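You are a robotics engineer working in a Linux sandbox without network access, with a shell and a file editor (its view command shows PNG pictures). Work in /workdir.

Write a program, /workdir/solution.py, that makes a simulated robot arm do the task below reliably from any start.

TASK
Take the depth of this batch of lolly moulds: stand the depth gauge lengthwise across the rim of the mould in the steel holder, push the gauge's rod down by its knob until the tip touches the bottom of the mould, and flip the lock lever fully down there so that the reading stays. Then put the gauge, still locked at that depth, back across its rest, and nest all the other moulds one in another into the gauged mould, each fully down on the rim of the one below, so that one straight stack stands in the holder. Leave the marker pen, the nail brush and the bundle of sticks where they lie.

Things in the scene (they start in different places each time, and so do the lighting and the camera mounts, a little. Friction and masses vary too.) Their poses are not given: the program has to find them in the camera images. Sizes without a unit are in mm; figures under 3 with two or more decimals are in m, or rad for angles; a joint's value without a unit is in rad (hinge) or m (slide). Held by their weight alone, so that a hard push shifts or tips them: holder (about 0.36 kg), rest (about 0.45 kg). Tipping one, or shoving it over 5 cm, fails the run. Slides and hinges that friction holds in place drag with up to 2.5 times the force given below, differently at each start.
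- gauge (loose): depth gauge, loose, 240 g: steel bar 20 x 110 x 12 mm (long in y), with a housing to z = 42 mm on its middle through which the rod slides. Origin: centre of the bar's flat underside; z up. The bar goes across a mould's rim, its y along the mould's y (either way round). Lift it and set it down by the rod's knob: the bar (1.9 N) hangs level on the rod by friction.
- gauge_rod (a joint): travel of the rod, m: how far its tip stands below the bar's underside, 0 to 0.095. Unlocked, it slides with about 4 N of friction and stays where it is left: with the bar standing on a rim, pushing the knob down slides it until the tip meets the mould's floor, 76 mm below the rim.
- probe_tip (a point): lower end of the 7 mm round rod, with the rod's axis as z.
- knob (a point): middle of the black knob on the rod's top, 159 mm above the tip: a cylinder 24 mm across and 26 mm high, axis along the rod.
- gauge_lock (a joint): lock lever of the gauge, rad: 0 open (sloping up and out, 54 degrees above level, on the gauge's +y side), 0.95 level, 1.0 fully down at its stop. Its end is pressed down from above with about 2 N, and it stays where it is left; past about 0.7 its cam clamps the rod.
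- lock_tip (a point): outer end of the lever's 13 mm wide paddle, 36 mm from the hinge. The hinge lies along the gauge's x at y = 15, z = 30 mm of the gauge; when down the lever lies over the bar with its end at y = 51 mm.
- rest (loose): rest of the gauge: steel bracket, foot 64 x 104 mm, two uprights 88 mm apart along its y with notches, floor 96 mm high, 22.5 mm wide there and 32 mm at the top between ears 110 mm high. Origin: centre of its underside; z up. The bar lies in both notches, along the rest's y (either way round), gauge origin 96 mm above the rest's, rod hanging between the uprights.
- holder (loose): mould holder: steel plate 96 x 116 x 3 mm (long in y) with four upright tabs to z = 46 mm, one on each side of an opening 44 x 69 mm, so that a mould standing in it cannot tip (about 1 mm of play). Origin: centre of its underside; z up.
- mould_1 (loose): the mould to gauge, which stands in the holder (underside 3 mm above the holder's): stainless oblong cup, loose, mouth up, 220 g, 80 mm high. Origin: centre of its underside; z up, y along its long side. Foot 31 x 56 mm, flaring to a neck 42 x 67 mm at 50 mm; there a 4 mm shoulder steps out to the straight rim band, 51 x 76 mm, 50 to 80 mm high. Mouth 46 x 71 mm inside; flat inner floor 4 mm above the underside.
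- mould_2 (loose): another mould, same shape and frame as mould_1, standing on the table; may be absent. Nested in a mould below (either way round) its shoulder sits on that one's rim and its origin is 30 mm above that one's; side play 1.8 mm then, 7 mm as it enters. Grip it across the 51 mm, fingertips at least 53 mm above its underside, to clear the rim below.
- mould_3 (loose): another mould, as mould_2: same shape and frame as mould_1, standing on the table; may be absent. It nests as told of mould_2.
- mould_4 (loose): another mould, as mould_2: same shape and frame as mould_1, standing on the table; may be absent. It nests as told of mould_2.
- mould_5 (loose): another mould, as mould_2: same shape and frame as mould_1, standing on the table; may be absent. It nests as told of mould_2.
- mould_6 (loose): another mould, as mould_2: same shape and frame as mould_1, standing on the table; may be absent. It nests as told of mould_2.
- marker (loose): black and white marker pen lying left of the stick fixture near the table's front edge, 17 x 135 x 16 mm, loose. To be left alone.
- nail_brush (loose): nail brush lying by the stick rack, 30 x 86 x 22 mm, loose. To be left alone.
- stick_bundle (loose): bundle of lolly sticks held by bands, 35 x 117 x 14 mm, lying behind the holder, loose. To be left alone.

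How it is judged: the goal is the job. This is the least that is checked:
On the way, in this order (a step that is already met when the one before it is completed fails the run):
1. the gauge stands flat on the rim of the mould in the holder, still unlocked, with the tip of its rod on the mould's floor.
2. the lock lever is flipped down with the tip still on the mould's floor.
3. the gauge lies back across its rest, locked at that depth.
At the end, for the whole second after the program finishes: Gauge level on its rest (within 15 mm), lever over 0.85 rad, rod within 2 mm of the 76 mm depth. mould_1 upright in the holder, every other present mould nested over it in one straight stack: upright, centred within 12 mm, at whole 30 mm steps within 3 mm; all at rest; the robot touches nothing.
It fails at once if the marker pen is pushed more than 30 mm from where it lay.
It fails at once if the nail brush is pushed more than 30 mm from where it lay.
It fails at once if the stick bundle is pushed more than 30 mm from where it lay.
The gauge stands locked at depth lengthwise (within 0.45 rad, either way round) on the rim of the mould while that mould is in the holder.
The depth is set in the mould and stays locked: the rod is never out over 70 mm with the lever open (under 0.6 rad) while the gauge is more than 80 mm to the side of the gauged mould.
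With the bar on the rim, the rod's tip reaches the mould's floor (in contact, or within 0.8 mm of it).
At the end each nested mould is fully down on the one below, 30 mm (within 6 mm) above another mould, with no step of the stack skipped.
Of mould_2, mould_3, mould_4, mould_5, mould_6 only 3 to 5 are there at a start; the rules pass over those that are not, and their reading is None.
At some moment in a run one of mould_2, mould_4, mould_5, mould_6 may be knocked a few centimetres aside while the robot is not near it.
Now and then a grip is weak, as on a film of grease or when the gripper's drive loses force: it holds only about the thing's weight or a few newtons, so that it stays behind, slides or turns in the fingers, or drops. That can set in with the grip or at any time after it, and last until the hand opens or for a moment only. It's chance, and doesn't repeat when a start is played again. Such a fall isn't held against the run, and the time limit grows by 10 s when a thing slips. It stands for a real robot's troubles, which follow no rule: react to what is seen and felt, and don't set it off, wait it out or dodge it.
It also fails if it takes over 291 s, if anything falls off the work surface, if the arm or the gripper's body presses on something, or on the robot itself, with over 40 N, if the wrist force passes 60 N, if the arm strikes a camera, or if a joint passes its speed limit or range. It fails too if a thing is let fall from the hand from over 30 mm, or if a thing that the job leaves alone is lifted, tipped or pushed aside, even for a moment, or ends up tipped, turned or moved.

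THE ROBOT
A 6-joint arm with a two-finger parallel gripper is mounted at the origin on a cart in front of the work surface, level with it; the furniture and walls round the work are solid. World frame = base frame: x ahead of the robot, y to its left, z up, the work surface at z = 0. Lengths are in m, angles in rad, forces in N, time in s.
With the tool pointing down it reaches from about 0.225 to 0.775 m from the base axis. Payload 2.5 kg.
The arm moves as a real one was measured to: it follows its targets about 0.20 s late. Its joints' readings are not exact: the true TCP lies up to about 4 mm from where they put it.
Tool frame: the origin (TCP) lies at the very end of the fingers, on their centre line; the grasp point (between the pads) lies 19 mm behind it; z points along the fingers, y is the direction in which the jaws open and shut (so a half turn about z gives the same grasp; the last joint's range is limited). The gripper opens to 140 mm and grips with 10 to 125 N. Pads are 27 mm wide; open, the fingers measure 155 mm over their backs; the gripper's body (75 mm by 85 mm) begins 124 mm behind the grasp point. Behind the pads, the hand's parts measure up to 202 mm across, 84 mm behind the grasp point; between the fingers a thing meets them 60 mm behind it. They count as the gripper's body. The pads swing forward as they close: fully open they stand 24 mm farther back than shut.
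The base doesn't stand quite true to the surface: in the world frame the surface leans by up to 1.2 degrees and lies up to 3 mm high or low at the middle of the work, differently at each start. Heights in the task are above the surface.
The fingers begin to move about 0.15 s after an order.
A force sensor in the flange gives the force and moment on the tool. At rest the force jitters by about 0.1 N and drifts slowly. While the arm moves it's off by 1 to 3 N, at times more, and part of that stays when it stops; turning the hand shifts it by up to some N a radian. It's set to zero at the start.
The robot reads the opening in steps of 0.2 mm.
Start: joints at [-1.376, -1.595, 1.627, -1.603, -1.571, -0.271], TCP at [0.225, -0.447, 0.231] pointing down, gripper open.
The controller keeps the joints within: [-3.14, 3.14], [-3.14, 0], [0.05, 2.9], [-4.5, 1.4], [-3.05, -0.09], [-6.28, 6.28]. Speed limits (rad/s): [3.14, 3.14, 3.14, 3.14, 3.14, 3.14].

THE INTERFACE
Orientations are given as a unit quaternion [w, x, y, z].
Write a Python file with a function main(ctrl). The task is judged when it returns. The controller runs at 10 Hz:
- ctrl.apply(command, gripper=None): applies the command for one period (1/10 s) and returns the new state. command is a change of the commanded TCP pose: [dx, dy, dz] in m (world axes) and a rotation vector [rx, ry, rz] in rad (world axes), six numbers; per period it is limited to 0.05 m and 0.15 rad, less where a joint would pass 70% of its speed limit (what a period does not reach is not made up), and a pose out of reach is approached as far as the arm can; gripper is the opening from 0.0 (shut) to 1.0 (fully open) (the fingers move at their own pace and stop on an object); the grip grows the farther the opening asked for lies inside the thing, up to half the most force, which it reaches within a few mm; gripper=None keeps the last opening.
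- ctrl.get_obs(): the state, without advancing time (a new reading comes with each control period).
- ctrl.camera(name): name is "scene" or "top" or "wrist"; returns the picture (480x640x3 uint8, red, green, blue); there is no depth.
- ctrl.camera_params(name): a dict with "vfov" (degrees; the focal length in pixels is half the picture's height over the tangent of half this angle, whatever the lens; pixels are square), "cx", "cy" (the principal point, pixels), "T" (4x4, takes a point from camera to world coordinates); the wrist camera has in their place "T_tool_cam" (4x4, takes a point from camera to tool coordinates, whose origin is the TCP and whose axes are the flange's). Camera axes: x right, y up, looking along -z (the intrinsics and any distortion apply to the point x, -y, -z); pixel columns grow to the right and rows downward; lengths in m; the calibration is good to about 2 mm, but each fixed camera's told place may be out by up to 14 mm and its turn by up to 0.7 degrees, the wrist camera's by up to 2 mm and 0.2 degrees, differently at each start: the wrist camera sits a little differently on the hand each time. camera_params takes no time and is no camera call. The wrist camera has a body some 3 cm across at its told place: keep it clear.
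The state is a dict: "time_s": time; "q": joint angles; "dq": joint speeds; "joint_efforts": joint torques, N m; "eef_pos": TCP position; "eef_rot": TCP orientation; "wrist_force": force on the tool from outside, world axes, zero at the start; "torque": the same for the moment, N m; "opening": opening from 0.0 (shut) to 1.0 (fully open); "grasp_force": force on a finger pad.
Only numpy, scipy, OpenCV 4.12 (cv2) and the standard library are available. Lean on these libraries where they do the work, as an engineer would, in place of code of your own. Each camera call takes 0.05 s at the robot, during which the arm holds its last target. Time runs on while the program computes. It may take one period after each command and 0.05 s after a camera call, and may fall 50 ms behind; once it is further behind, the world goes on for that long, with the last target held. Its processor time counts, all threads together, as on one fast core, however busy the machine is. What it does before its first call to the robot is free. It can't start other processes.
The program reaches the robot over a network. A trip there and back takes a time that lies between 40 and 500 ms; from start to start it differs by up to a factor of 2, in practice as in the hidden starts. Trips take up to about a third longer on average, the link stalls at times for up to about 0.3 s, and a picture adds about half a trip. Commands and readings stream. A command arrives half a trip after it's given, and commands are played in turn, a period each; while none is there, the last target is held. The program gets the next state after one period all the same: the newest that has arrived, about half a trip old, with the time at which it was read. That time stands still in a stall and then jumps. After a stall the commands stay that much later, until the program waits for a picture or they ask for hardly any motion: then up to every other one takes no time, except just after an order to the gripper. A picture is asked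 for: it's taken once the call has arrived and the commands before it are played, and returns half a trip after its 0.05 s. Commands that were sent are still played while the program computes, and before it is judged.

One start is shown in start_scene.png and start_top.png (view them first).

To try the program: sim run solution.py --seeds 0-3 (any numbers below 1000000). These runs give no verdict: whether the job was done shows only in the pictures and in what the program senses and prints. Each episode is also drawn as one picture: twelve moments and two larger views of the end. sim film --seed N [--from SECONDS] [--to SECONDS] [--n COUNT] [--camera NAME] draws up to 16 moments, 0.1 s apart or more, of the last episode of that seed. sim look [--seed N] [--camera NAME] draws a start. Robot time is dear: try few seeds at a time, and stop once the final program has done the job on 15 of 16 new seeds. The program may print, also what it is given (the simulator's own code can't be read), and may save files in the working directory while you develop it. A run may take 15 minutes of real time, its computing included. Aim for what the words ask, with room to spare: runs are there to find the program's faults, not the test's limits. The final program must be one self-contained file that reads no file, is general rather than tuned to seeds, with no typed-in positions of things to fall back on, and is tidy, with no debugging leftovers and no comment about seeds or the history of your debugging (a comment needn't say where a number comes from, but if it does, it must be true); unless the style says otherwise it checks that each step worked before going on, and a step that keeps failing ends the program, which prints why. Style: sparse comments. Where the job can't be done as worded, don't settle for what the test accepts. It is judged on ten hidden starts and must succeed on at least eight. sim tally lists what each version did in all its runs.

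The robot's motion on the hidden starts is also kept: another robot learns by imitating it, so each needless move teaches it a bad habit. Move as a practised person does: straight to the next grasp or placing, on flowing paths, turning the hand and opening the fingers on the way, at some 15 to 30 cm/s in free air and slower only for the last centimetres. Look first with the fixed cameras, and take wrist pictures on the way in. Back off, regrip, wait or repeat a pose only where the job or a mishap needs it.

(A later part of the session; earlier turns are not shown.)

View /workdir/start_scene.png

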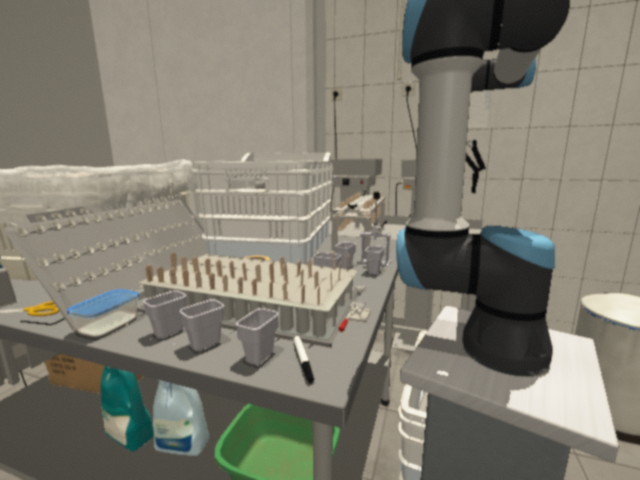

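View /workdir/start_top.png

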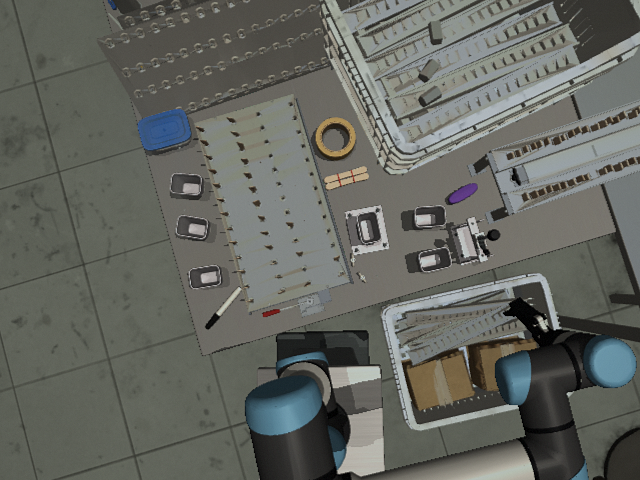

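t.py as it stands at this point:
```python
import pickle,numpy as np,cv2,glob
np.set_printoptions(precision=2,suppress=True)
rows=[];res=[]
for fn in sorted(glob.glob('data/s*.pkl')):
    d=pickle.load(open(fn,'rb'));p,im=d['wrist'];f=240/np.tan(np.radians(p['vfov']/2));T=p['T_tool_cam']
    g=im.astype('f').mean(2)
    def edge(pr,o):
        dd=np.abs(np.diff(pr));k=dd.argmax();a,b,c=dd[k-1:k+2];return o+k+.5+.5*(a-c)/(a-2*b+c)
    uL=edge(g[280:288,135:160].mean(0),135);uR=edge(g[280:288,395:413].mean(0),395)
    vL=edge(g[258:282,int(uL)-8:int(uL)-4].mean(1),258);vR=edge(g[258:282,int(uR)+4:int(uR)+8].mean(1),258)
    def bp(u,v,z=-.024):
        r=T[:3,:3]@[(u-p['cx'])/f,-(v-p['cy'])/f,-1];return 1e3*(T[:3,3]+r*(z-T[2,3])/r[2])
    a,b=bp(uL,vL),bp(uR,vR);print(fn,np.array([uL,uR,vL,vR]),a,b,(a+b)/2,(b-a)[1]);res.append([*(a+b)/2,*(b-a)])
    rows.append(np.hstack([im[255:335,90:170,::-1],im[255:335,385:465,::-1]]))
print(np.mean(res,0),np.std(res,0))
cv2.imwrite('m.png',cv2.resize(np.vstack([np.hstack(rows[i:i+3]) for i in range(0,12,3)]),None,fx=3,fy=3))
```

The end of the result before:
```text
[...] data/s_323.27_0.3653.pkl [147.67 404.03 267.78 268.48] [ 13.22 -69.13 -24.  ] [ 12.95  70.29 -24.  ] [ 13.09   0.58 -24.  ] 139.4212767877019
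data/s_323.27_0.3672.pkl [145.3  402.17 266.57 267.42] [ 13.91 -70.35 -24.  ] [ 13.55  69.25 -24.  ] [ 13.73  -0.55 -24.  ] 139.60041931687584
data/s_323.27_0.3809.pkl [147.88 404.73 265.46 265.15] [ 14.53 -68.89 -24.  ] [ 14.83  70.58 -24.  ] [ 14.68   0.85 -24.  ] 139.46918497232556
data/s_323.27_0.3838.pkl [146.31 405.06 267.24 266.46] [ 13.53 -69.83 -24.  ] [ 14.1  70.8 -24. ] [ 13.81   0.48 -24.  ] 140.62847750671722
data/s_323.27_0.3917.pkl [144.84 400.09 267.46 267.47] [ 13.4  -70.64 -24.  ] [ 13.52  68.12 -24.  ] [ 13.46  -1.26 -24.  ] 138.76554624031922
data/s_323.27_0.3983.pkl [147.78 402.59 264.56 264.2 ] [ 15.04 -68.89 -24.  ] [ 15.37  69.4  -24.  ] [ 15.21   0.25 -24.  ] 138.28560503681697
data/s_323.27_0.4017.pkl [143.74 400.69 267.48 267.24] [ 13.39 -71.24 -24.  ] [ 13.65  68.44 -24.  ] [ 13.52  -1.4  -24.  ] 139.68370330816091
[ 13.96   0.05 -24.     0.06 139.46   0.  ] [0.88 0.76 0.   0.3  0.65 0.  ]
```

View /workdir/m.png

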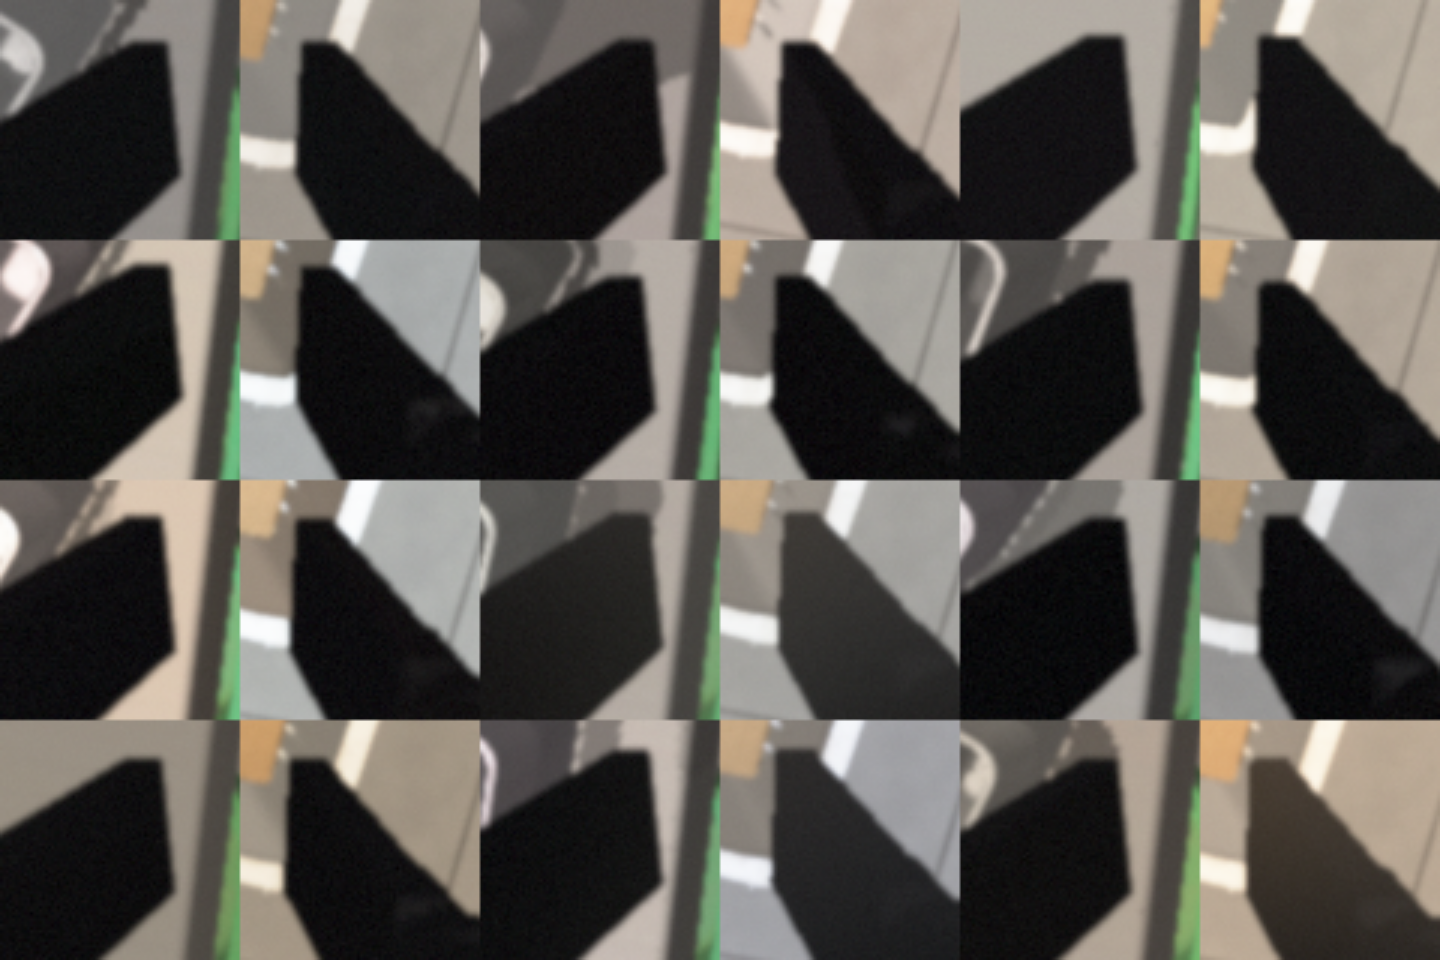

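```bash
cd /workdir; cat > vis.py <<'E'
import cv2
import numpy as np
from scipy.spatial.transform import Rotation

cv2.setNumThreads(1)
MM = 1e-3


# ---------------------------------------------------------------- geometry

def pose(xyz, yaw=0.0):
    T = np.eye(4)
    T[:3, :3] = Rotation.from_euler("z", yaw).as_matrix()
    T[:3, 3] = xyz
    return T


def moved(T, step):
    """T shifted by step[:3] and turned about its own origin by step[3:], in world axes."""
    out = T.copy()
    out[:3, :3] = Rotation.from_rotvec(step[3:]).as_matrix() @ T[:3, :3]
    out[:3, 3] += step[:3]
    return out


def heading(T):
    return np.arctan2(T[1, 0], T[0, 0])


def nearest(angle, to, period=2 * np.pi):
    return angle + period * np.round((to - angle) / period)


def apart(a, b):
    return np.linalg.norm(a[:2, 3] - b[:2, 3])


# ---------------------------------------------------------------- edge models
# A model has a row per edge point: position (m) and the direction from dark to bright.

def line(a, b, bright, count):
    share = (np.arange(count)[:, None] + 0.5) / count
    points = (np.array(a) + share * np.subtract(b, a)) * MM
    return np.hstack([points, np.tile(bright, (count, 1))])


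def dark_disc(x, y, z, radius, count=8):
    angle = np.linspace(0, 2 * np.pi, count, endpoint=False)
    out = np.stack([np.cos(angle), np.sin(angle), 0 * angle], 1)
    return np.hstack([([x, y, z] + radius * out) * MM, out])


def plate(hx, hy, z, screw_x, screw_y):
    parts = []
    for s in (-1, 1):
        parts += [line((s * hx, -hy, z), (s * hx, hy, z), (-s, 0, 0), 16),
                  line((-hx, s * hy, z), (hx, s * hy, z), (0, -s, 0), 10),
                  dark_disc(s * screw_x, screw_y, z + 1, 4.5),
                  dark_disc(s * screw_x, -screw_y, z + 1, 4.5)]
    return np.vstack(parts)


def rim_model(half_width):
    """Both edges of a mould's bright rim, about the middle of its mouth."""
    hx, hy, r = 24.25, 36.75, 11.0
    parts = []
    for s in (-1, 1):
        parts += [line((s * hx, r - hy, 0), (s * hx, hy - r, 0), (s, 0, 0), 12),
                  line((r - hx, s * hy, 0), (hx - r, s * hy, 0), (0, s, 0), 7)]
    arcs = dark_disc(0, 0, 0, r, 16)[np.arange(16) % 4 > 0]
    arcs[:, :2] += np.sign(arcs[:, 3:5]) * [hx - r, hy - r] * MM
    middle = np.vstack(parts + [arcs])
    at, out = middle[:, :3], middle[:, 3:]
    return np.vstack([np.hstack([at - half_width * MM * out, out]),
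                      np.hstack([at + half_width * MM * out, -out])])


def knob_model(view, centre):
    """Outline of the knob as this view sees it."""
    model = dark_disc(0, 0, 0, 12, 40)
    facing = model[:, 3:] @ (view.T[:3, 3] - centre)
    model[:, 2] = -np.sign(facing) * 12 * MM
    return model


def gauge_model(lever):
    """Bar, screws, collar and paddle, with the lever at the given angle."""
    slope = 0.95 - lever
    along = np.array([0, np.cos(slope), np.sin(slope)])
    root, end = [0, 15, 30] + 23 * along, [0, 15, 30] + 36 * along
    side = np.array([6.5, 0, 0])
    parts = [dark_disc(0, -40, 12, 3), dark_disc(0, 0, 46, 8, 12),
             line(end - 0.7 * side, end + 0.7 * side, along, 6)]
    for s in (-1, 1):
        parts += [line(root + s * side, end + s * side, (s, 0, 0), 8),
                  line((10 * s, 22, 12), (10 * s, 55, 12), (-s, 0, 0), 6),
                  line((10 * s, -55, 12), (10 * s, -16, 12), (-s, 0, 0), 6),
                  line((-10, 55 * s, 12), (10, 55 * s, 12), (0, -s, 0), 4)]
    return np.vstack(parts)


def open_fingers_model():
    parts = []
    for s in (-1, 1):
        parts += [line((-11, 70 * s, -24), (11, 70 * s, -24), (0, -s, 0), 12),
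                  line((13.5, 71 * s, -24), (13.5, 76 * s, -24), (1, 0, 0), 6)]
    return np.vstack(parts)


RIM_NEAR, RIM_FAR = rim_model(1.45), rim_model(2.6)
HOLDER = plate(48, 58, 3, 37.5, 46.5)
REST = plate(32, 52, 4, 22, 28)


# ---------------------------------------------------------------- vision

def sample(image, uv):
    flat = uv.reshape(-1, uv.shape[-2], 2).astype(np.float32)
    return cv2.remap(image, flat, None, cv2.INTER_LINEAR).reshape(uv.shape[:-1] + image.shape[2:])


def gradient(image):
    return np.dstack([cv2.Scharr(image, -1, 1, 0), cv2.Scharr(image, -1, 0, 1)]) / 32


def edge_field(gray, floor):
    """Edge directions, of nearly unit length in light and in shadow alike."""
    g = gradient(np.log(gray + 30))
    return g / np.sqrt(g[..., :1] ** 2 + g[..., 1:] ** 2 + floor ** 2)


class View:
    """A picture and the pose of the camera that took it."""

    def __init__(self, rgb, params, T):
        self.T = T
        self.focal = rgb.shape[0] / 2 / np.tan(np.radians(params["vfov"] / 2))
        self.centre = np.array([params["cx"], params["cy"]]) - 0.5
        self.gray = cv2.GaussianBlur(cv2.cvtColor(rgb.astype(np.float32), cv2.COLOR_RGB2GRAY), (3, 3), 0.6)
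        self.slope = gradient(self.gray)
        self.edges = edge_field(self.gray, 0.02)

    def project(self, points):
        c = (points - self.T[:3, 3]) @ self.T[:3, :3]
        return self.centre + self.focal * c[..., :2] / c[..., 2:] * [-1, 1]

    def outline(self, model, T):
        """World points, pixels and unit pixel normals of a model at pose T."""
        at, bright = model[:, :3] @ T[:3, :3].T + T[:3, 3], model[:, 3:] @ T[:3, :3].T
        uv = self.project(at)
        normal = self.project(at + MM * bright) - uv
        return at, uv, normal / np.linalg.norm(normal, axis=1, keepdims=True)

    def score(self, model, T):
        _, uv, normal = self.outline(model, T)
        return float((sample(self.edges, uv) * normal).sum(1).mean())

    def search(self, model, T, reach, turn=0.0, rises=(0.0,)):
        """Best pose on a grid round T, and its score."""
        step = 1.6 * np.linalg.norm(T[:3, 3] - self.T[:3, 3]) / self.focal
        ticks = step * np.arange(-int(reach / step), int(reach / step) + 1)
        shifts = np.stack(np.meshgrid(ticks, ticks), -1).reshape(-1, 2).astype(np.float32)
        turn_step = step / np.abs(model[:, :2]).max()
        best = -1.0, T
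        for yaw in turn_step * np.arange(-int(turn / turn_step), int(turn / turn_step) + 1):
            for rise in rises:
                trial = moved(T, [0, 0, rise, 0, 0, yaw])
                at, uv, normal = self.outline(model, trial)
                flow = np.stack([(self.project(at + MM * e) - uv).ravel() / MM for e in np.eye(3)[:2]])
                grid = shifts @ flow.astype(np.float32) + uv.ravel().astype(np.float32)
                seen = sample(self.edges, grid.reshape(len(shifts), -1, 2))
                scores = seen.reshape(len(shifts), -1) @ normal.ravel().astype(np.float32) / len(model)
                k = scores.argmax()
                if scores[k] > best[0]:
                    best = float(scores[k]), moved(trial, [*shifts[k], 0, 0, 0, 0])
        return best[1], best[0]

    def refine(self, model, T, freedom):
        """Robust fit of the model to the nearest edges; freedom is the pose's prior spread."""
        offsets = np.arange(-3, 3.01, 0.5)
        prior = np.diag(1 / np.maximum(freedom, 1e-6) ** 2)
        total = np.zeros(6)
        rows = np.arange(len(model))
        for spread in (1.5, 1.0, 0.7, 0.5, 0.5):
            at, uv, normal = self.outline(model, T)
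            across = uv[:, None] + offsets[:, None] * normal[:, None]
            profile = (sample(self.slope, across) * normal[:, None]).sum(2)
            peaks = (profile[:, 1:-1] >= profile[:, :-2]) & (profile[:, 1:-1] > profile[:, 2:])
            appeal = peaks * profile[:, 1:-1] * np.exp(-offsets[1:-1] ** 2 / (4 * spread ** 2))
            k = appeal.argmax(1) + 1
            a, b, c = (profile[rows, k + i] for i in (-1, 0, 1))
            miss = offsets[k] + 0.25 * np.clip((a - c) / np.minimum(a - 2 * b + c, -1e-6), -1, 1)
            weight = (appeal.max(1) > 0) * b ** 2 / (b ** 2 + 9) / (1 + (miss / spread) ** 2) ** 2 / 0.4 ** 2
            shift = np.stack([((self.project(at + 1e-4 * e) - uv) * normal).sum(1) / 1e-4 for e in np.eye(3)], 1)
            J = np.hstack([shift, np.cross(at - T[:3, 3], shift)])
            step = np.linalg.solve(J.T * weight @ J + prior, J.T @ (weight * miss) - prior @ total)
            total += step
            T = moved(T, step)
        return T, self.score(model, T)

    def scan(self, model, z, yaws, least):
        """All places within the arm's reach where a flat model lies at height z, best first."""
        cell, half = 2 * MM, 24
        x, y = np.meshgrid(np.arange(0.2, 0.82, cell), np.arange(-0.66, 0.66, cell))
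        field = edge_field(sample(self.gray, self.project(np.dstack([x, y, z + 0 * x]))), 0.03)
        channels = cv2.split(field)
        best, best_yaw = np.zeros(x.shape, np.float32), np.zeros(x.shape)
        for yaw in yaws:
            turn = pose((0, 0, 0), yaw)[:2, :2]
            cells = np.rint(model[:, :2] @ turn.T / cell).astype(int) + half
            kernel = np.zeros((2 * half + 1, 2 * half + 1, 2), np.float32)
            np.add.at(kernel, (cells[:, 1], cells[:, 0]), model[:, 3:5] @ turn.T / len(model))
            scores = sum(cv2.filter2D(c, -1, k) for c, k in zip(channels, cv2.split(kernel)))
            best_yaw[scores > best] = yaw
            best = np.maximum(best, scores)
        peaks = (best == cv2.dilate(best, np.ones((31, 31)))) & (best > least) & (np.hypot(x, y) < 0.78)
        found = [(best[i], pose((x[i], y[i], z), best_yaw[i])) for i in zip(*np.nonzero(peaks))]
        return [(T, s) for s, T in sorted(found, key=lambda f: -f[0])]
E
cat > t.py <<'E'
import pickle,glob,time
from vis import *
np.set_printoptions(precision=3,suppress=True,linewidth=200)
for fn in sorted(glob.glob('data/s*.pkl')):
    d=pickle.load(open(fn,'rb'));p,im=d['top'];t=time.process_time()
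    v=View(im,p,p['T']);t1=time.process_time()
    c=v.scan(RIM_FAR,.08,np.arange(0,np.pi,np.pi/24),.2);t2=time.process_time()
    print(fn,round(t1-t,3),round(t2-t1,3),len(c))
    for T,s in c[:9]:
        T2,s2=v.search(RIM_FAR,T,.005,.1);T2,s2=v.refine(RIM_FAR,T2,[.01,.01,0,0,0,.2])
        H,sh=v.search(HOLDER,moved(T2,[0,0,-.08,0,0,0]),.005,.1)
        print('   ',T2[:2,3],round(np.degrees(heading(T2))),round(float(s),2),round(s2,2),'holder',round(sh,2))
    for T,s in v.scan(dark_disc(0,0,0,12.5,24),.255,[0],.5)[:4]:
        t=time.process_time()
        R,sr=v.search(REST,moved(T,[0,0,-.255,0,0,0]),.01,np.pi/2)
        g=[v.search(gauge_model(0),moved(R,[0,0,.096,0,0,a]),.005,.05)[1] for a in (0,np.pi)]
        print('  knob',T[:2,3],round(float(s),2),R[:2,3],round(np.degrees(heading(R))),round(sr,2),np.round(g,2),round(time.process_time()-t,3))
    p,im=d['wrist'];v=View(im,p,p['T_tool_cam']);m=open_fingers_model()
    T,s=v.search(m,np.eye(4),.005);T,s=v.refine(m,T,[.002,.002,.002,0,0,.002]);print('  hand',T[:3,3]*1e3,round(heading(T),4),s)
E
python3 t.py
```

```text
data/s0.pkl 0.024 2.799 95
    [ 0.503 -0.162] 80 0.59 0.55 holder 0.93
    [ 0.409 -0.291] 171 0.57 0.59 holder 0.11
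    [0.634 0.317] 10 0.54 0.55 holder 0.22
    [0.521 0.298] 6 0.53 0.53 holder -0.03
    [ 0.466 -0.376] 74 0.5 0.49 holder 0.15
    [0.409 0.293] 5 0.5 0.55 holder 0.03
    [ 0.206 -0.474] 10 0.46 0.28 holder 0.14
    [ 0.538 -0.282] 177 0.45 0.52 holder 0.06
    [ 0.733 -0.202] 109 0.41 0.39 holder 0.26
  knob [ 0.466 -0.39 ] 0.98 [ 0.466 -0.394] 75 0.34 [0.71 0.56] 0.009
  knob [ 0.558 -0.54 ] 0.81 [ 0.567 -0.536] 15 0.3 [0.29 0.18] 0.008
  knob [0.51  0.208] 0.76 [0.51 0.2 ] -74 0.3 [0.41 0.34] 0.008
  knob [ 0.216 -0.282] 0.76 [ 0.22  -0.282] 9 0.31 [0.26 0.13] 0.008
  hand [-0.342  0.699 -1.851] -0.0007 0.989773164129473
data/s_323.27_0.3433.pkl 0.065 1.982 91
    [0.369 0.259] 5 0.85 0.86 holder 0.09
    [ 0.4   -0.285] 177 0.84 0.9 holder 0.13
    [ 0.506 -0.271] 174 0.8 0.82 holder 0.07
    [0.483 0.297] 4 0.74 0.82 holder 0.01
    [ 0.471 -0.142] 84 0.49 0.48 holder 0.94
    [ 0.449 -0.373] 79 0.47 0.51 holder 0.21
    [ 0.713 -0.196] 111 0.43 0.4 holder 0.27
    [0.204 0.003] 0 0.42 0.09 holder 0.16
    [ 0.691 -0.283] 24 0.42 0.36 holder 0.22
  knob [ 0.434 -0.382] 0.97 [ 0.434 -0.39 ] 79 0.54 [0.75 0.52] 0.01
  knob [ 0.542 -0.536] 0.81 [ 0.551 -0.536] 14 0.33 [0.16 0.26] 0.008
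  knob [0.262 0.22 ] 0.76 [0.27  0.216] 46 0.17 [0.14 0.22] 0.008
  knob [0.456 0.276] 0.74 [0.464 0.268] 5 0.19 [0.15 0.27] 0.011
  hand [-0.632  1.108 -0.395] 0.0021 0.9890590435413298
data/s_323.27_0.3552.pkl 0.008 2.477 93
    [ 0.442 -0.385] 77 0.48 0.47 holder 0.15
    [0.384 0.258] 171 0.46 0.45 holder 0.03
    [0.628 0.323] 9 0.45 0.46 holder 0.07
    [ 0.275 -0.273] 10 0.44 0.36 holder 0.34
    [0.506 0.305] 7 0.43 0.38 holder 0.14
    [ 0.311 -0.357] 11 0.42 0.42 holder 0.23
    [ 0.726 -0.208] 113 0.4 0.38 holder 0.24
    [ 0.724 -0.256] 10 0.39 0.39 holder 0.19
    [ 0.26  -0.428] 108 0.39 0.38 holder 0.22
  knob [ 0.44  -0.398] 0.96 [ 0.444 -0.407] 76 0.43 [0.74 0.53] 0.016
  knob [0.476 0.28 ] 0.75 [0.472 0.289] -71 0.2 [0.14 0.12] 0.011
  knob [ 0.5   -0.416] 0.75 [ 0.5   -0.425] 14 0.24 [0.17 0.13] 0.01
  knob [ 0.606 -0.38 ] 0.73 [ 0.597 -0.376] 48 0.15 [0.1  0.14] 0.008
  hand [ 0.832  0.248 -2.195] -0.0001 0.9892879976226254
data/s_323.27_0.3587.pkl 0.008 1.913 87
    [0.627 0.329] 6 0.49 0.43 holder 0.05
    [0.384 0.27 ] 178 0.48 0.56 holder 0.08
    [ 0.508 -0.128] 99 0.45 0.4 holder 0.06
    [ 0.405 -0.292] 171 0.43 0.46 holder 0.08
    [ 0.725 -0.198] 112 0.43 0.42 holder 0.25
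    [ 0.6   -0.495] 14 0.42 0.35 holder 0.15
    [ 0.528 -0.281] 7 0.41 0.45 holder 0.03
    [ 0.749 -0.123] 115 0.38 0.39 holder 0.26
    [ 0.419 -0.377] 5 0.37 0.34 holder 0.2
  knob [ 0.446 -0.38 ] 0.97 [ 0.446 -0.384] 19 0.33 [0.12 0.24] 0.007
  knob [0.582 0.302] 0.78 [0.591 0.311] -67 0.17 [0.1 0.2] 0.006
  knob [ 0.598 -0.366] 0.76 [ 0.594 -0.362] 28 0.17 [0.06 0.15] 0.007
  knob [ 0.506 -0.272] 0.76 [ 0.498 -0.264] 74 0.15 [0.18 0.16] 0.007
  hand [ 2.319  0.797 -0.496] 0.0021 0.9834171929917039
data/s_323.27_0.3629.pkl 0.008 2.369 88
    [ 0.416 -0.283] 173 0.59 0.56 holder 0.05
    [0.389 0.286] -1 0.52 0.54 holder 0.08
    [ 0.483 -0.37 ] 88 0.47 0.48 holder 0.14
    [ 0.73  -0.201] 110 0.46 0.44 holder 0.27
    [0.508 0.29 ] 171 0.42 0.4 holder 0.02
    [0.628 0.313] 170 0.42 0.46 holder 0.06
    [ 0.694 -0.292] 27 0.42 0.36 holder 0.16
    [ 0.27 -0.44] 100 0.41 0.36 holder 0.18
    [ 0.271 -0.408] 108 0.38 0.34 holder 0.12
  knob [ 0.462 -0.382] 0.97 [ 0.47  -0.386] 79 0.3 [0.55 0.38] 0.011
  knob [ 0.56  -0.538] 0.81 [ 0.564 -0.529] -77 0.31 [0.09 0.19] 0.01
  knob [ 0.504 -0.398] 0.76 [ 0.496 -0.394] 74 0.31 [0.16 0.21] 0.011
  knob [ 0.61  -0.364] 0.74 [ 0.606 -0.356] 42 0.14 [0.12 0.15] 0.01
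  hand [ 0.686 -0.159 -1.752] -0.0015 0.9810625990238278
data/s_323.27_0.3653.pkl 0.016 2.161 86
    [ 0.417 -0.291] 1 0.61 0.6 holder 0.14
    [0.638 0.325] 3 0.57 0.55 holder 0.09
    [ 0.491 -0.156] 100 0.55 0.54 holder 0.84
    [0.515 0.322] 9 0.54 0.51 holder 0.11
    [0.4   0.287] 171 0.51 0.53 holder 0.06
    [ 0.455 -0.373] 76 0.46 0.45 holder 0.19
    [ 0.717 -0.28 ] 24 0.45 0.39 holder 0.2
    [ 0.741 -0.194] 112 0.41 0.39 holder 0.26
    [ 0.431 -0.415] 71 0.4 0.45 holder 0.09
  knob [ 0.452 -0.39 ] 0.98 [ 0.456 -0.386] 71 0.39 [0.23 0.17] 0.007
  knob [ 0.434 -0.442] 0.9 [ 0.443 -0.438] -5 0.26 [0.01 0.14] 0.005
  knob [ 0.394 -0.306] 0.77 [ 0.394 -0.302] 14 0.25 [0.06 0.26] 0.006
  knob [0.302 0.214] 0.75 [0.302 0.21 ] -38 0.21 [0.   0.05] 0.009
  hand [-0.49   0.706 -0.879] 0.0016 0.9816307370786755
data/s_323.27_0.3672.pkl 0.007 1.752 85
    [ 0.527 -0.298] 172 0.54 0.5 holder 0.1
    [ 0.41  -0.295] 173 0.51 0.48 holder 0.04
    [0.618 0.311] 6 0.46 0.49 holder 0.15
    [ 0.432 -0.375] 91 0.44 0.42 holder 0.18
    [0.511 0.283] 178 0.43 0.48 holder 0.12
    [0.389 0.266] -3 0.42 0.45 holder 0.07
    [ 0.731 -0.207] 110 0.41 0.4 holder 0.18
    [ 0.708 -0.292] 23 0.38 0.32 holder 0.24
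    [ 0.468 -0.174] 85 0.37 0.37 holder 0.12
  knob [ 0.452 -0.388] 0.97 [ 0.448 -0.397] -85 0.33 [0.43 0.69] 0.009
  knob [0.576 0.29 ] 0.79 [0.572 0.29 ] -5 0.22 [0.22 0.12] 0.008
  knob [ 0.556 -0.546] 0.77 [ 0.56  -0.542] -78 0.31 [0.07 0.1 ] 0.007
  knob [ 0.496 -0.284] 0.76 [ 0.488 -0.28 ] 75 0.24 [0.17 0.16] 0.008
  hand [ 0.41  -0.266 -1.579] 0.0019 0.99271452669181
data/s_323.27_0.3809.pkl 0.007 1.933 84
    [ 0.419 -0.28 ] 7 0.67 0.65 holder -0.05
    [0.411 0.282] 169 0.66 0.68 holder 0.03
    [0.634 0.311] 12 0.62 0.59 holder 0.02
    [0.522 0.309] 8 0.58 0.56 holder -0.01
    [ 0.748 -0.189] 112 0.44 0.4 holder 0.3
    [ 0.206 -0.478] 11 0.43 0.3 holder 0.16
    [ 0.482 -0.359] 101 0.41 0.36 holder 0.17
    [ 0.208 -0.623] 161 0.39 0.25 holder 0.05
    [0.597 0.281] 12 0.38 0.35 holder 0.13
  knob [ 0.488 -0.386] 0.95 [ 0.479 -0.395] 38 0.38 [0.02 0.17] 0.009
  knob [ 0.57  -0.532] 0.82 [ 0.561 -0.528] -78 0.29 [0.06 0.08] 0.008
  knob [ 0.588 -0.438] 0.75 [ 0.579 -0.447] 67 0.21 [0.16 0.18] 0.008
  knob [ 0.316 -0.638] 0.74 [ 0.307 -0.638] 20 0.19 [0.14 0.09] 0.007
  hand [ 1.337  1.115 -1.451] -0.0015 0.9854547121562115
data/s_323.27_0.3838.pkl 0.007 2.55 75
    [ 0.416 -0.301] 170 0.58 0.6 holder 0.05
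    [0.396 0.264] 4 0.56 0.59 holder 0.03
    [0.622 0.331] 4 0.55 0.58 holder 0.09
    [ 0.53  -0.298] 174 0.55 0.5 holder 0.04
    [0.51  0.289] 6 0.5 0.56 holder 0.03
    [ 0.459 -0.388] 109 0.42 0.41 holder 0.2
    [ 0.443 -0.167] 17 0.39 0.4 holder 0.08
    [ 0.731 -0.197] 115 0.39 0.36 holder 0.25
    [ 0.452 -0.426] 107 0.37 0.37 holder 0.23
  knob [ 0.464 -0.398] 0.97 [ 0.464 -0.407] -76 0.44 [0.43 0.65] 0.012
  knob [ 0.506 -0.41 ] 0.76 [ 0.497 -0.41 ] 33 0.29 [0.19 0.11] 0.009
  knob [ 0.58  -0.452] 0.71 [ 0.589 -0.452] -72 0.31 [0.21 0.14] 0.01
  knob [0.602 0.266] 0.71 [0.602 0.275] 71 0.21 [0.12 0.11] 0.012
  hand [ 0.874  0.794 -2.673] -0.0033 0.988081672572391
data/s_323.27_0.3917.pkl 0.01 1.876 95
    [0.385 0.285] 5 0.53 0.64 holder 0.07
    [0.62  0.315] 174 0.5 0.52 holder 0.05
    [ 0.501 -0.122] 108 0.43 0.39 holder 0.08
    [ 0.725 -0.191] 114 0.42 0.4 holder 0.25
    [ 0.603 -0.489] 16 0.41 0.37 holder 0.24
    [0.503 0.295] 3 0.39 0.38 holder 0.03
    [ 0.272 -0.252] 10 0.37 0.33 holder 0.3
    [0.319 0.194] 43 0.37 0.33 holder 0.14
    [ 0.451 -0.377] 170 0.37 0.31 holder 0.07
  knob [ 0.482 -0.388] 0.95 [ 0.478 -0.388] 85 0.41 [0.54 0.24] 0.012
  knob [ 0.556 -0.53 ] 0.85 [ 0.565 -0.539] 15 0.33 [0.28 0.18] 0.012
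  knob [ 0.486 -0.296] 0.77 [ 0.49 -0.3 ] -47 0.1 [0.05 0.14] 0.013
  knob [0.6  0.25] 0.74 [0.609 0.246] -76 0.19 [0.12 0.09] 0.011
  hand [-0.186 -1.095 -0.28 ] -0.0013 0.9929450259732033
data/s_323.27_0.3983.pkl 0.009 1.758 88
    [0.5   0.308] 1 0.53 0.55 holder 0.03
    [ 0.391 -0.28 ] 11 0.51 0.56 holder 0.05
    [0.383 0.293] 174 0.49 0.49 holder 0.05
    [ 0.52  -0.287] -1 0.48 0.53 holder 0.03
    [ 0.482 -0.369] 78 0.46 0.49 holder 0.15
    [0.611 0.338] 5 0.43 0.42 holder 0.03
    [ 0.712 -0.192] 113 0.43 0.41 holder 0.21
    [ 0.689 -0.277] 24 0.42 0.38 holder 0.17
    [0.279 0.052] 14 0.4 0.44 holder 0.22
  knob [ 0.468 -0.374] 0.95 [ 0.472 -0.382] 9 0.32 [0.13 0.24] 0.006
  knob [ 0.54  -0.512] 0.76 [ 0.549 -0.508] 5 0.28 [0.18 0.2 ] 0.009
  knob [ 0.308 -0.626] 0.76 [ 0.304 -0.626] 5 0.16 [0.05 0.09] 0.006
  knob [ 0.434 -0.64 ] 0.75 [ 0.443 -0.64 ] 15 0.14 [0.06 0.03] 0.006
  hand [1.284 0.233 0.359] -0.0026 0.9884806424508525
data/s_323.27_0.4017.pkl 0.011 1.801 96
    [ 0.394 -0.274] 174 0.68 0.7 holder 0.07
    [ 0.52  -0.253] 6 0.64 0.64 holder 0.06
    [0.381 0.285] 11 0.61 0.7 holder 0.08
    [0.614 0.352] 1 0.61 0.61 holder 0.09
    [0.498 0.301] 7 0.51 0.56 holder 0.16
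    [ 0.596 -0.478] 17 0.44 0.44 holder 0.21
    [ 0.715 -0.177] 114 0.44 0.44 holder 0.19
    [ 0.256 -0.393] 97 0.44 0.39 holder 0.17
    [ 0.459 -0.109] 105 0.44 0.39 holder 0.15
  knob [ 0.454 -0.36 ] 0.98 [ 0.45  -0.364] -74 0.45 [0.21 0.61] 0.007
  knob [ 0.552 -0.516] 0.83 [ 0.556 -0.525] 14 0.3 [0.22 0.2 ] 0.006
  knob [ 0.458 -0.13 ] 0.75 [ 0.458 -0.138] 18 0.3 [0.2  0.19] 0.007
  knob [ 0.496 -0.378] 0.75 [ 0.492 -0.386] 46 0.23 [0.27 0.28] 0.006
  hand [ 0.182 -1.165 -1.416] -0.0018 0.9890838307473112
```

```bash
cd /workdir; python3 -c "
import pickle,glob,cv2,numpy as np
r=[]
for fn in sorted(glob.glob('data/s*.pkl')):
    im=pickle.load(open(fn,'rb'))['top'][1][:,:,::-1]
    r.append(cv2.resize(np.hstack([im[150:300,155:235],im[150:300,335:515]]),None,fx=2.6,fy=2.6,interpolation=cv2.INTER_NEAREST))
cv2.imwrite('m.png',np.vstack([np.hstack(r[i:i+3]) for i in range(0,12,3)]))"
```

View /workdir/m.png

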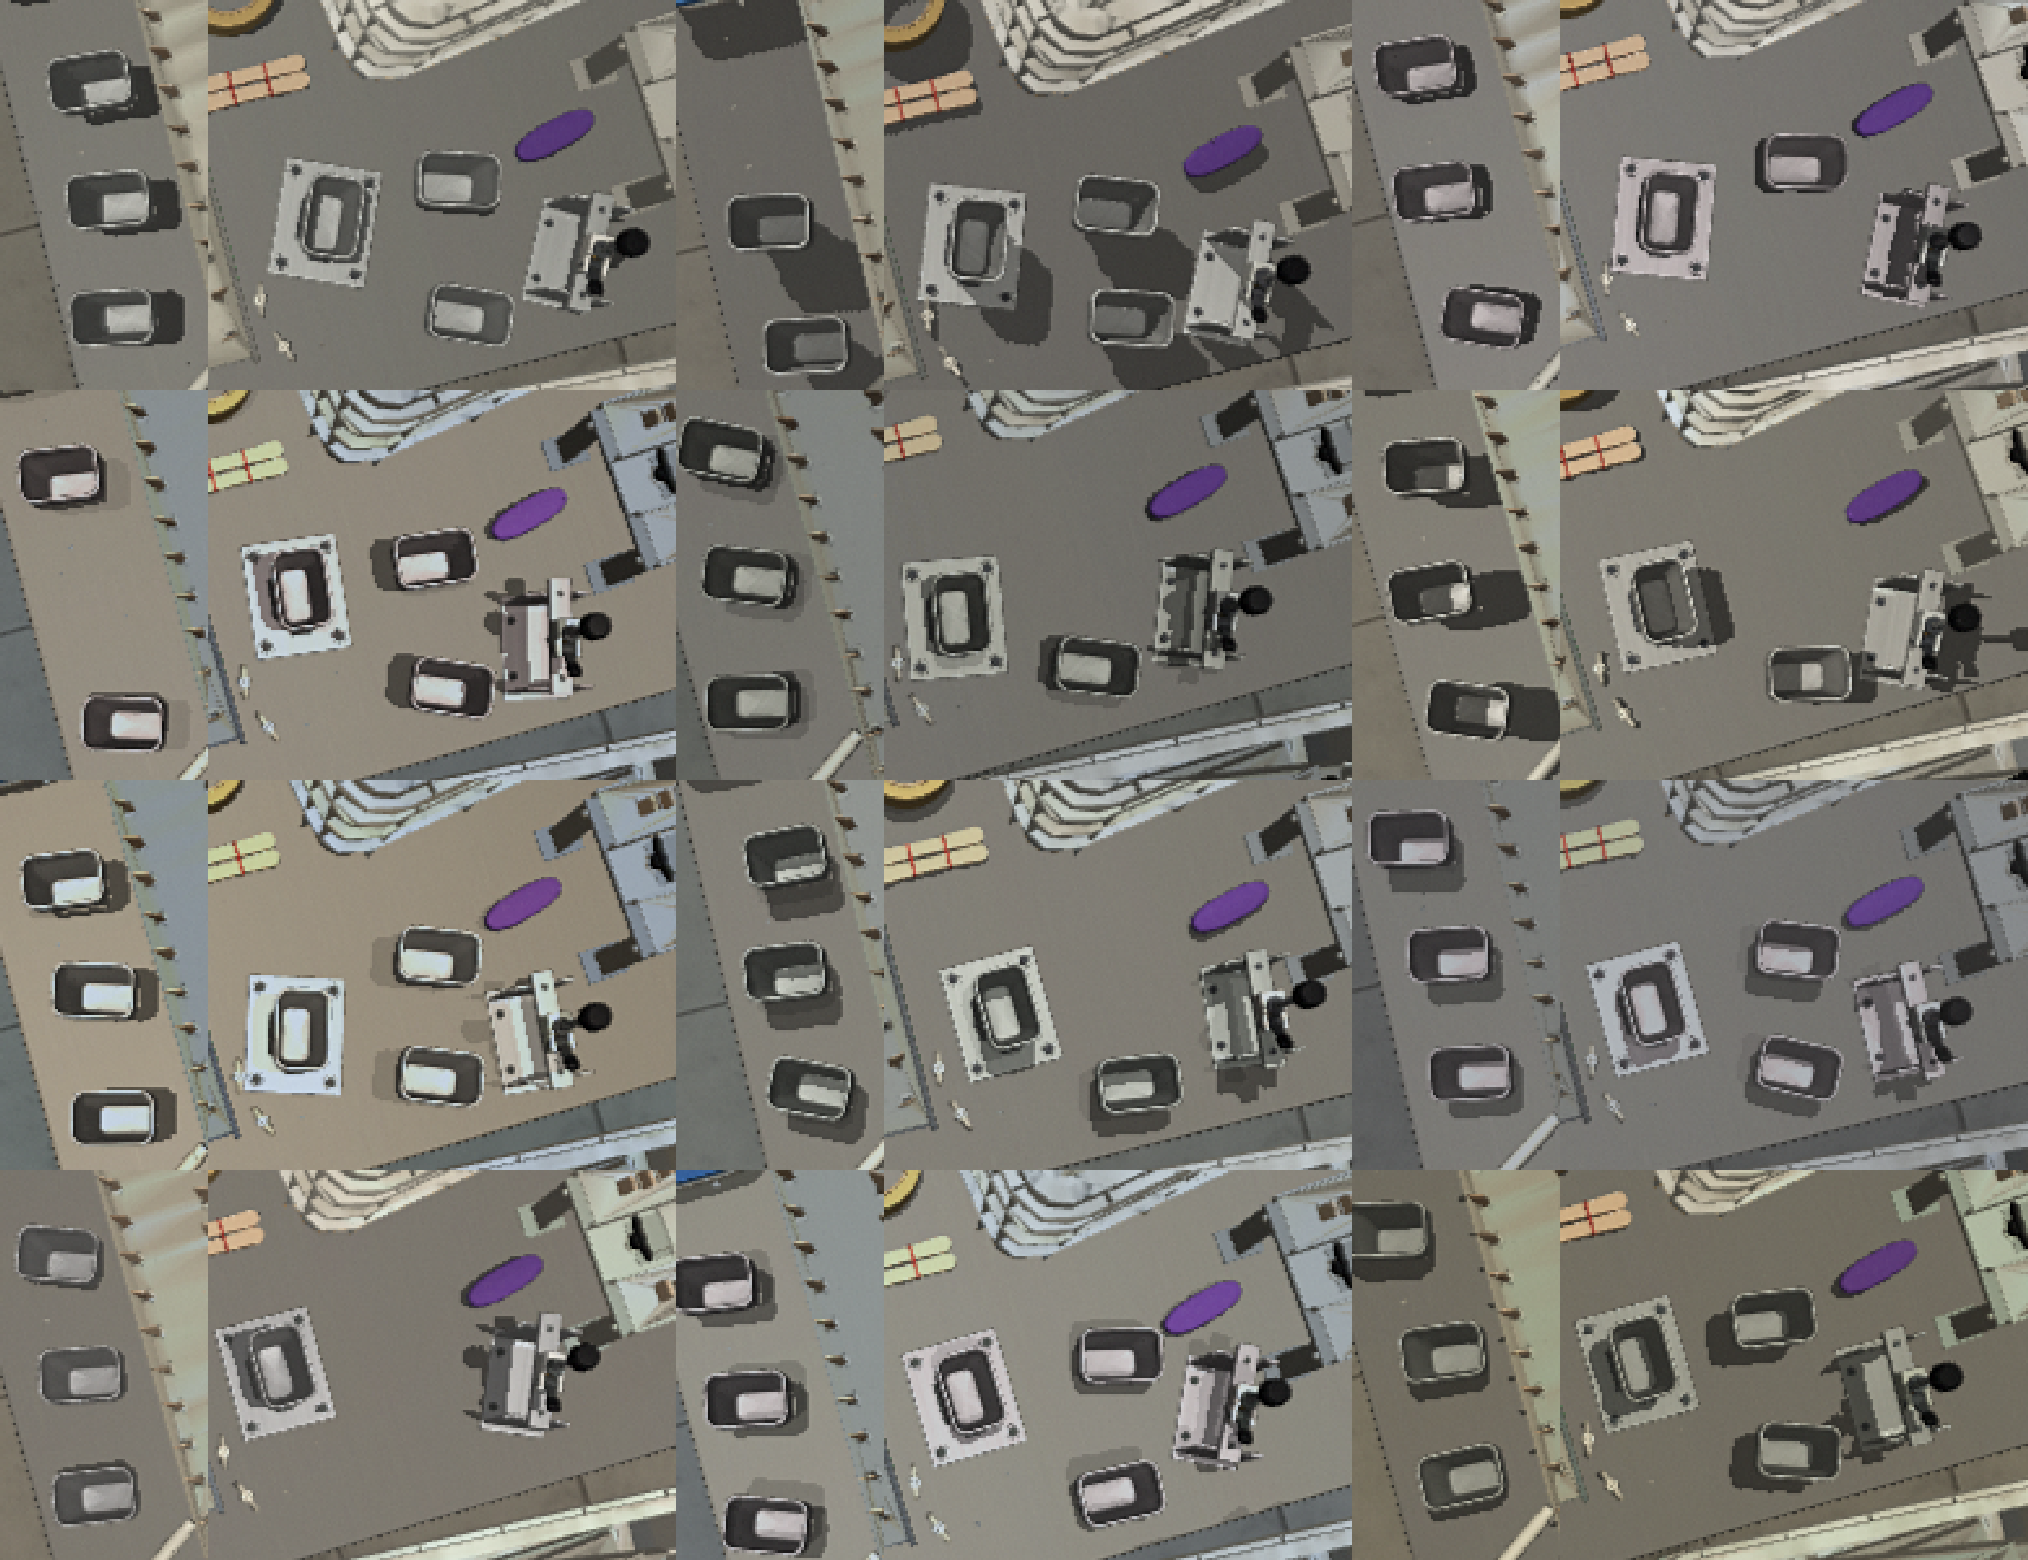

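```bash
cd /workdir; python3 - <<'E'
s=open('vis.py').read()
s=s[:s.index('    def scan(')]
s=s.replace('''        self.gray = cv2.GaussianBlur(cv2.cvtColor(rgb.astype(np.float32), cv2.COLOR_RGB2GRAY), (3, 3), 0.6)
        self.slope = gradient(self.gray)
        self.edges = edge_field(self.gray, 0.02)
''','''        self.gray = cv2.cvtColor(rgb.astype(np.float32), cv2.COLOR_RGB2GRAY)
        smooth = cv2.GaussianBlur(self.gray, (3, 3), 0.6)
        self.slope = gradient(smooth)
        self.edges = edge_field(smooth, 0.02)
''')
s+='''    def scan(self, model, z, yaws, area, ridges=False):
        """Local best matches of a flat model at height z within area (x0, x1, y0, y1), best first."""
        cell, pad = 2 * MM, 40
        x, y = np.meshgrid(np.arange(area[0] - pad * cell, area[1] + pad * cell, cell),
                           np.arange(area[2] - pad * cell, area[3] + pad * cell, cell))
        uv = self.project(np.dstack([x, y, z + 0 * x])).astype(np.float32)
        flat = np.log(np.maximum(cv2.remap(self.gray, uv, None, cv2.INTER_CUBIC), 0) + 30)
        answers = []
        for angle in np.arange(8) * np.pi / 8:
            dx, dy = np.cos(angle), np.sin(angle)
            ahead, behind = (cv2.warpAffine(flat, np.array([[1, 0, s * dx], [0, 1, s * dy]]), flat.shape[::-1])
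                             for s in ((-1.6, 1.6) if ridges else (-0.8, 0.8)))
            answer = flat - np.maximum(ahead, behind) if ridges else ahead - behind
            answers.append(np.clip(answer * (100 / 0.15), 0 if ridges else -100, 100).astype(np.int16))
        answers += answers if ridges else [-a for a in answers]
        x, y = x[pad:-pad, pad:-pad], y[pad:-pad, pad:-pad]
        best, best_yaw = np.zeros(x.shape, np.int16), np.zeros(x.shape, np.float32)
        for yaw in yaws:
            cells = np.rint(model[:, :2] @ pose((0, 0, 0), yaw)[:2, :2].T / cell).astype(int) + pad
            ways = np.rint((np.arctan2(model[:, 4], model[:, 3]) + yaw) * 8 / np.pi).astype(int) % 16
            total = np.zeros_like(best)
            for (i, j), way in zip(cells, ways):
                total += answers[way][j:j + x.shape[0], i:i + x.shape[1]]
            best_yaw[total > best] = yaw
            np.maximum(best, total, out=best)
        found = []
        for _ in range(12):
            at = np.unravel_index(best.argmax(), best.shape)
            found.append((pose((x[at], y[at], z), best_yaw[at]), best[at] / 100 / len(model)))
            cv2.circle(best, (int(at[1]), int(at[0])), 22, 0, -1)
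        return found
'''
s=s.replace('''def rim_model(half_width):
    """Both edges of a mould's bright rim, about the middle of its mouth."""''','''def rim_line():
    """Middle line of a mould's bright rim, about the middle of its mouth; directions point outward."""''')
s=s.replace('''    middle = np.vstack(parts + [arcs])
    at, out = middle[:, :3], middle[:, 3:]
''','''    return np.vstack(parts + [arcs])


def band(middle, half_width):
    at, out = middle[:, :3], middle[:, 3:]
''').replace("RIM_NEAR, RIM_FAR = rim_model(1.45), rim_model(2.6)","RIM_LINE = rim_line()\nRIM = band(RIM_LINE, 1.45)")
open('vis.py','w').write(s)
E
cat > t.py <<'E'
import pickle,glob,time
from vis import *
np.set_printoptions(precision=3,suppress=True,linewidth=200)
A=(.25,.76,-.56,.56)
for fn in sorted(glob.glob('data/s*.pkl')):
    d=pickle.load(open(fn,'rb'));p,im=d['top'];t=time.process_time()
    v=View(im,p,p['T']);t1=time.process_time()
    c=v.scan(RIM_LINE,.08,np.arange(36)*np.pi/36,A,True);t2=time.process_time()
    h=v.scan(HOLDER,.003,np.arange(36)*np.pi/36,A);t3=time.process_time()
    print(fn,round(t1-t,3),round(t2-t1,3),round(t3-t2,3),'holder',h[0][0][:2,3],h[0][1].round(2),h[1][1].round(2))
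    print('   ',*[f"{T[:2,3]}{s:.2f}" for T,s in c[:8]])
    for T,s in v.scan(dark_disc(0,0,0,12.5,24),.255,[0],A)[:2]:
        t=time.process_time()
        G,sg=v.search(gauge_model(0),moved(T,[0,0,-.147-.012,0,0,0]),.01,np.pi)
        G2,sg2=v.search(gauge_model(0),moved(G,[0,0,0,0,0,np.pi]),.01,.3)
        print('  knob',T[:2,3],round(float(s),2),G[:2,3],round(np.degrees(heading(G))),round(sg,2),round(sg2,2),round(time.process_time()-t,3))
E
python3 t.py
```

```text
data/s0.pkl 0.05 0.165 0.252 holder [ 0.502 -0.16 ] 0.97 0.48
    [ 0.502 -0.162]0.61 [ 0.41 -0.29]0.55 [0.52  0.298]0.50 [ 0.538 -0.282]0.49 [0.634 0.316]0.46 [0.41  0.292]0.43 [ 0.456 -0.372]0.35 [ 0.564 -0.542]0.34
  knob [ 0.464 -0.39 ] 1.0 [ 0.464 -0.394] 75 0.68 0.51 0.022
  knob [ 0.588 -0.442] 0.77 [ 0.584 -0.438] 106 0.42 0.33 0.024
data/s_323.27_0.3433.pkl 0.013 0.126 0.223 holder [ 0.472 -0.142] 0.99 0.49
    [ 0.506 -0.27 ]0.86 [ 0.4   -0.286]0.83 [0.368 0.26 ]0.81 [0.484 0.298]0.65 [ 0.472 -0.142]0.54 [ 0.54  -0.522]0.36 [ 0.45  -0.374]0.34 [ 0.704 -0.49 ]0.31
  knob [ 0.432 -0.382] 1.0 [ 0.432 -0.39 ] 78 0.76 0.55 0.022
  knob [0.262 0.22 ] 0.81 [0.266 0.22 ] 24 0.27 0.24 0.027
data/s_323.27_0.3552.pkl 0.009 0.118 0.172 holder [ 0.48 -0.17] 0.94 0.5
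    [0.506 0.304]0.50 [0.628 0.322]0.41 [0.384 0.256]0.40 [ 0.43  -0.382]0.38 [ 0.526 -0.3  ]0.37 [ 0.478 -0.168]0.36 [ 0.562 -0.554]0.36 [ 0.666 -0.498]0.35
  knob [ 0.44  -0.398] 0.98 [ 0.444 -0.406] 75 0.76 0.52 0.028
  knob [ 0.65  -0.506] 0.8 [ 0.65  -0.506] 13 0.46 0.35 0.023
data/s_323.27_0.3587.pkl 0.011 0.156 0.226 holder [ 0.502 -0.15 ] 0.82 0.51
    [ 0.528 -0.28 ]0.60 [0.384 0.27 ]0.59 [ 0.404 -0.292]0.49 [0.626 0.33 ]0.46 [ 0.504 -0.152]0.39 [ 0.43  -0.364]0.38 [ 0.674 -0.552]0.33 [ 0.556 -0.534]0.32
  knob [ 0.446 -0.38 ] 1.0 [ 0.446 -0.388] 88 0.68 0.53 0.03
  knob [ 0.644 -0.49 ] 0.89 [ 0.644 -0.49 ] 108 0.39 0.2 0.029
data/s_323.27_0.3629.pkl 0.011 0.125 0.171 holder [ 0.47  -0.156] 0.88 0.47
    [ 0.416 -0.284]0.57 [0.628 0.312]0.46 [0.388 0.286]0.44 [ 0.468 -0.156]0.41 [0.51 0.29]0.37 [ 0.456 -0.364]0.36 [ 0.446 -0.11 ]0.33 [0.744 0.346]0.32
  knob [ 0.462 -0.382] 1.0 [ 0.466 -0.39 ] 82 0.75 0.43 0.017
  knob [ 0.654 -0.492] 0.87 [ 0.658 -0.496] 9 0.43 0.37 0.019
data/s_323.27_0.3653.pkl 0.01 0.127 0.166 holder [ 0.492 -0.154] 0.96 0.48
    [ 0.416 -0.292]0.58 [ 0.49  -0.156]0.55 [0.638 0.326]0.53 [0.514 0.322]0.46 [0.4   0.288]0.41 [ 0.572 -0.538]0.35 [ 0.43  -0.414]0.34 [0.576 0.332]0.33
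  knob [ 0.452 -0.392] 1.0 [ 0.452 -0.392] 76 0.63 0.48 0.031
  knob [ 0.434 -0.442] 0.89 [ 0.442 -0.438] -25 0.3 0.22 0.035
data/s_323.27_0.3672.pkl 0.01 0.121 0.149 holder [ 0.458 -0.162] 0.94 0.48
    [0.51  0.282]0.56 [ 0.526 -0.298]0.52 [ 0.41  -0.296]0.43 [0.618 0.31 ]0.42 [0.39  0.268]0.42 [ 0.46  -0.162]0.38 [ 0.432 -0.376]0.33 [0.742 0.336]0.31
  knob [ 0.45 -0.39] 0.92 [ 0.45  -0.394] 97 0.75 0.49 0.021
  knob [ 0.652 -0.5  ] 0.85 [ 0.656 -0.508] 9 0.4 0.32 0.022
data/s_323.27_0.3809.pkl 0.012 0.161 0.173 holder [ 0.49  -0.154] 0.95 0.5
    [0.41  0.282]0.63 [0.522 0.308]0.58 [0.634 0.31 ]0.52 [ 0.42 -0.28]0.51 [ 0.49  -0.154]0.46 [ 0.482 -0.106]0.33 [ 0.472 -0.36 ]0.33 [ 0.578 -0.534]0.31
  knob [ 0.488 -0.388] 1.0 [ 0.488 -0.392] 101 0.71 0.39 0.019
  knob [ 0.67 -0.5 ] 0.82 [ 0.67  -0.492] 9 0.37 0.34 0.019
data/s_323.27_0.3838.pkl 0.01 0.109 0.153 holder [ 0.472 -0.16 ] 0.92 0.46
    [ 0.53  -0.298]0.57 [0.622 0.33 ]0.55 [ 0.416 -0.3  ]0.53 [0.396 0.264]0.53 [0.51  0.288]0.52 [ 0.474 -0.16 ]0.37 [ 0.442 -0.402]0.32 [0.738 0.34 ]0.30
  knob [ 0.462 -0.398] 1.0 [ 0.462 -0.398] 88 0.47 0.34 0.021
  knob [ 0.658 -0.498] 0.92 [ 0.658 -0.502] 9 0.42 0.31 0.019
data/s_323.27_0.3917.pkl 0.01 0.135 0.167 holder [ 0.496 -0.146] 0.88 0.48
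    [0.386 0.284]0.51 [0.62  0.314]0.51 [0.504 0.296]0.44 [ 0.498 -0.148]0.40 [ 0.56 -0.53]0.35 [ 0.464 -0.37 ]0.33 [ 0.708 -0.46 ]0.31 [ 0.35 -0.3 ]0.30
  knob [ 0.482 -0.388] 1.0 [ 0.482 -0.392] 80 0.64 0.46 0.025
  knob [ 0.556 -0.53 ] 0.88 [ 0.556 -0.522] 13 0.42 0.32 0.02
data/s_323.27_0.3983.pkl 0.012 0.16 0.174 holder [ 0.49  -0.144] 0.95 0.5
    [ 0.52  -0.286]0.62 [0.5   0.308]0.61 [ 0.39 -0.28]0.56 [ 0.492 -0.144]0.45 [0.382 0.292]0.42 [0.61  0.336]0.40 [ 0.482 -0.368]0.37 [ 0.344 -0.298]0.36
  knob [ 0.468 -0.374] 1.0 [ 0.468 -0.382] 74 0.49 0.56 0.026
  knob [ 0.64  -0.482] 0.86 [ 0.64 -0.49] 8 0.41 0.29 0.028
data/s_323.27_0.4017.pkl 0.009 0.13 0.197 holder [ 0.482 -0.128] 0.93 0.51
    [ 0.52  -0.252]0.73 [0.382 0.284]0.70 [0.498 0.3  ]0.69 [0.614 0.352]0.68 [ 0.394 -0.274]0.64 [ 0.374 -0.362]0.36 [ 0.484 -0.13 ]0.36 [ 0.422 -0.344]0.34
  knob [ 0.452 -0.362] 1.0 [ 0.452 -0.366] 103 0.64 0.32 0.023
  knob [ 0.646 -0.47 ] 0.84 [ 0.642 -0.47 ] 110 0.37 0.2 0.022
```

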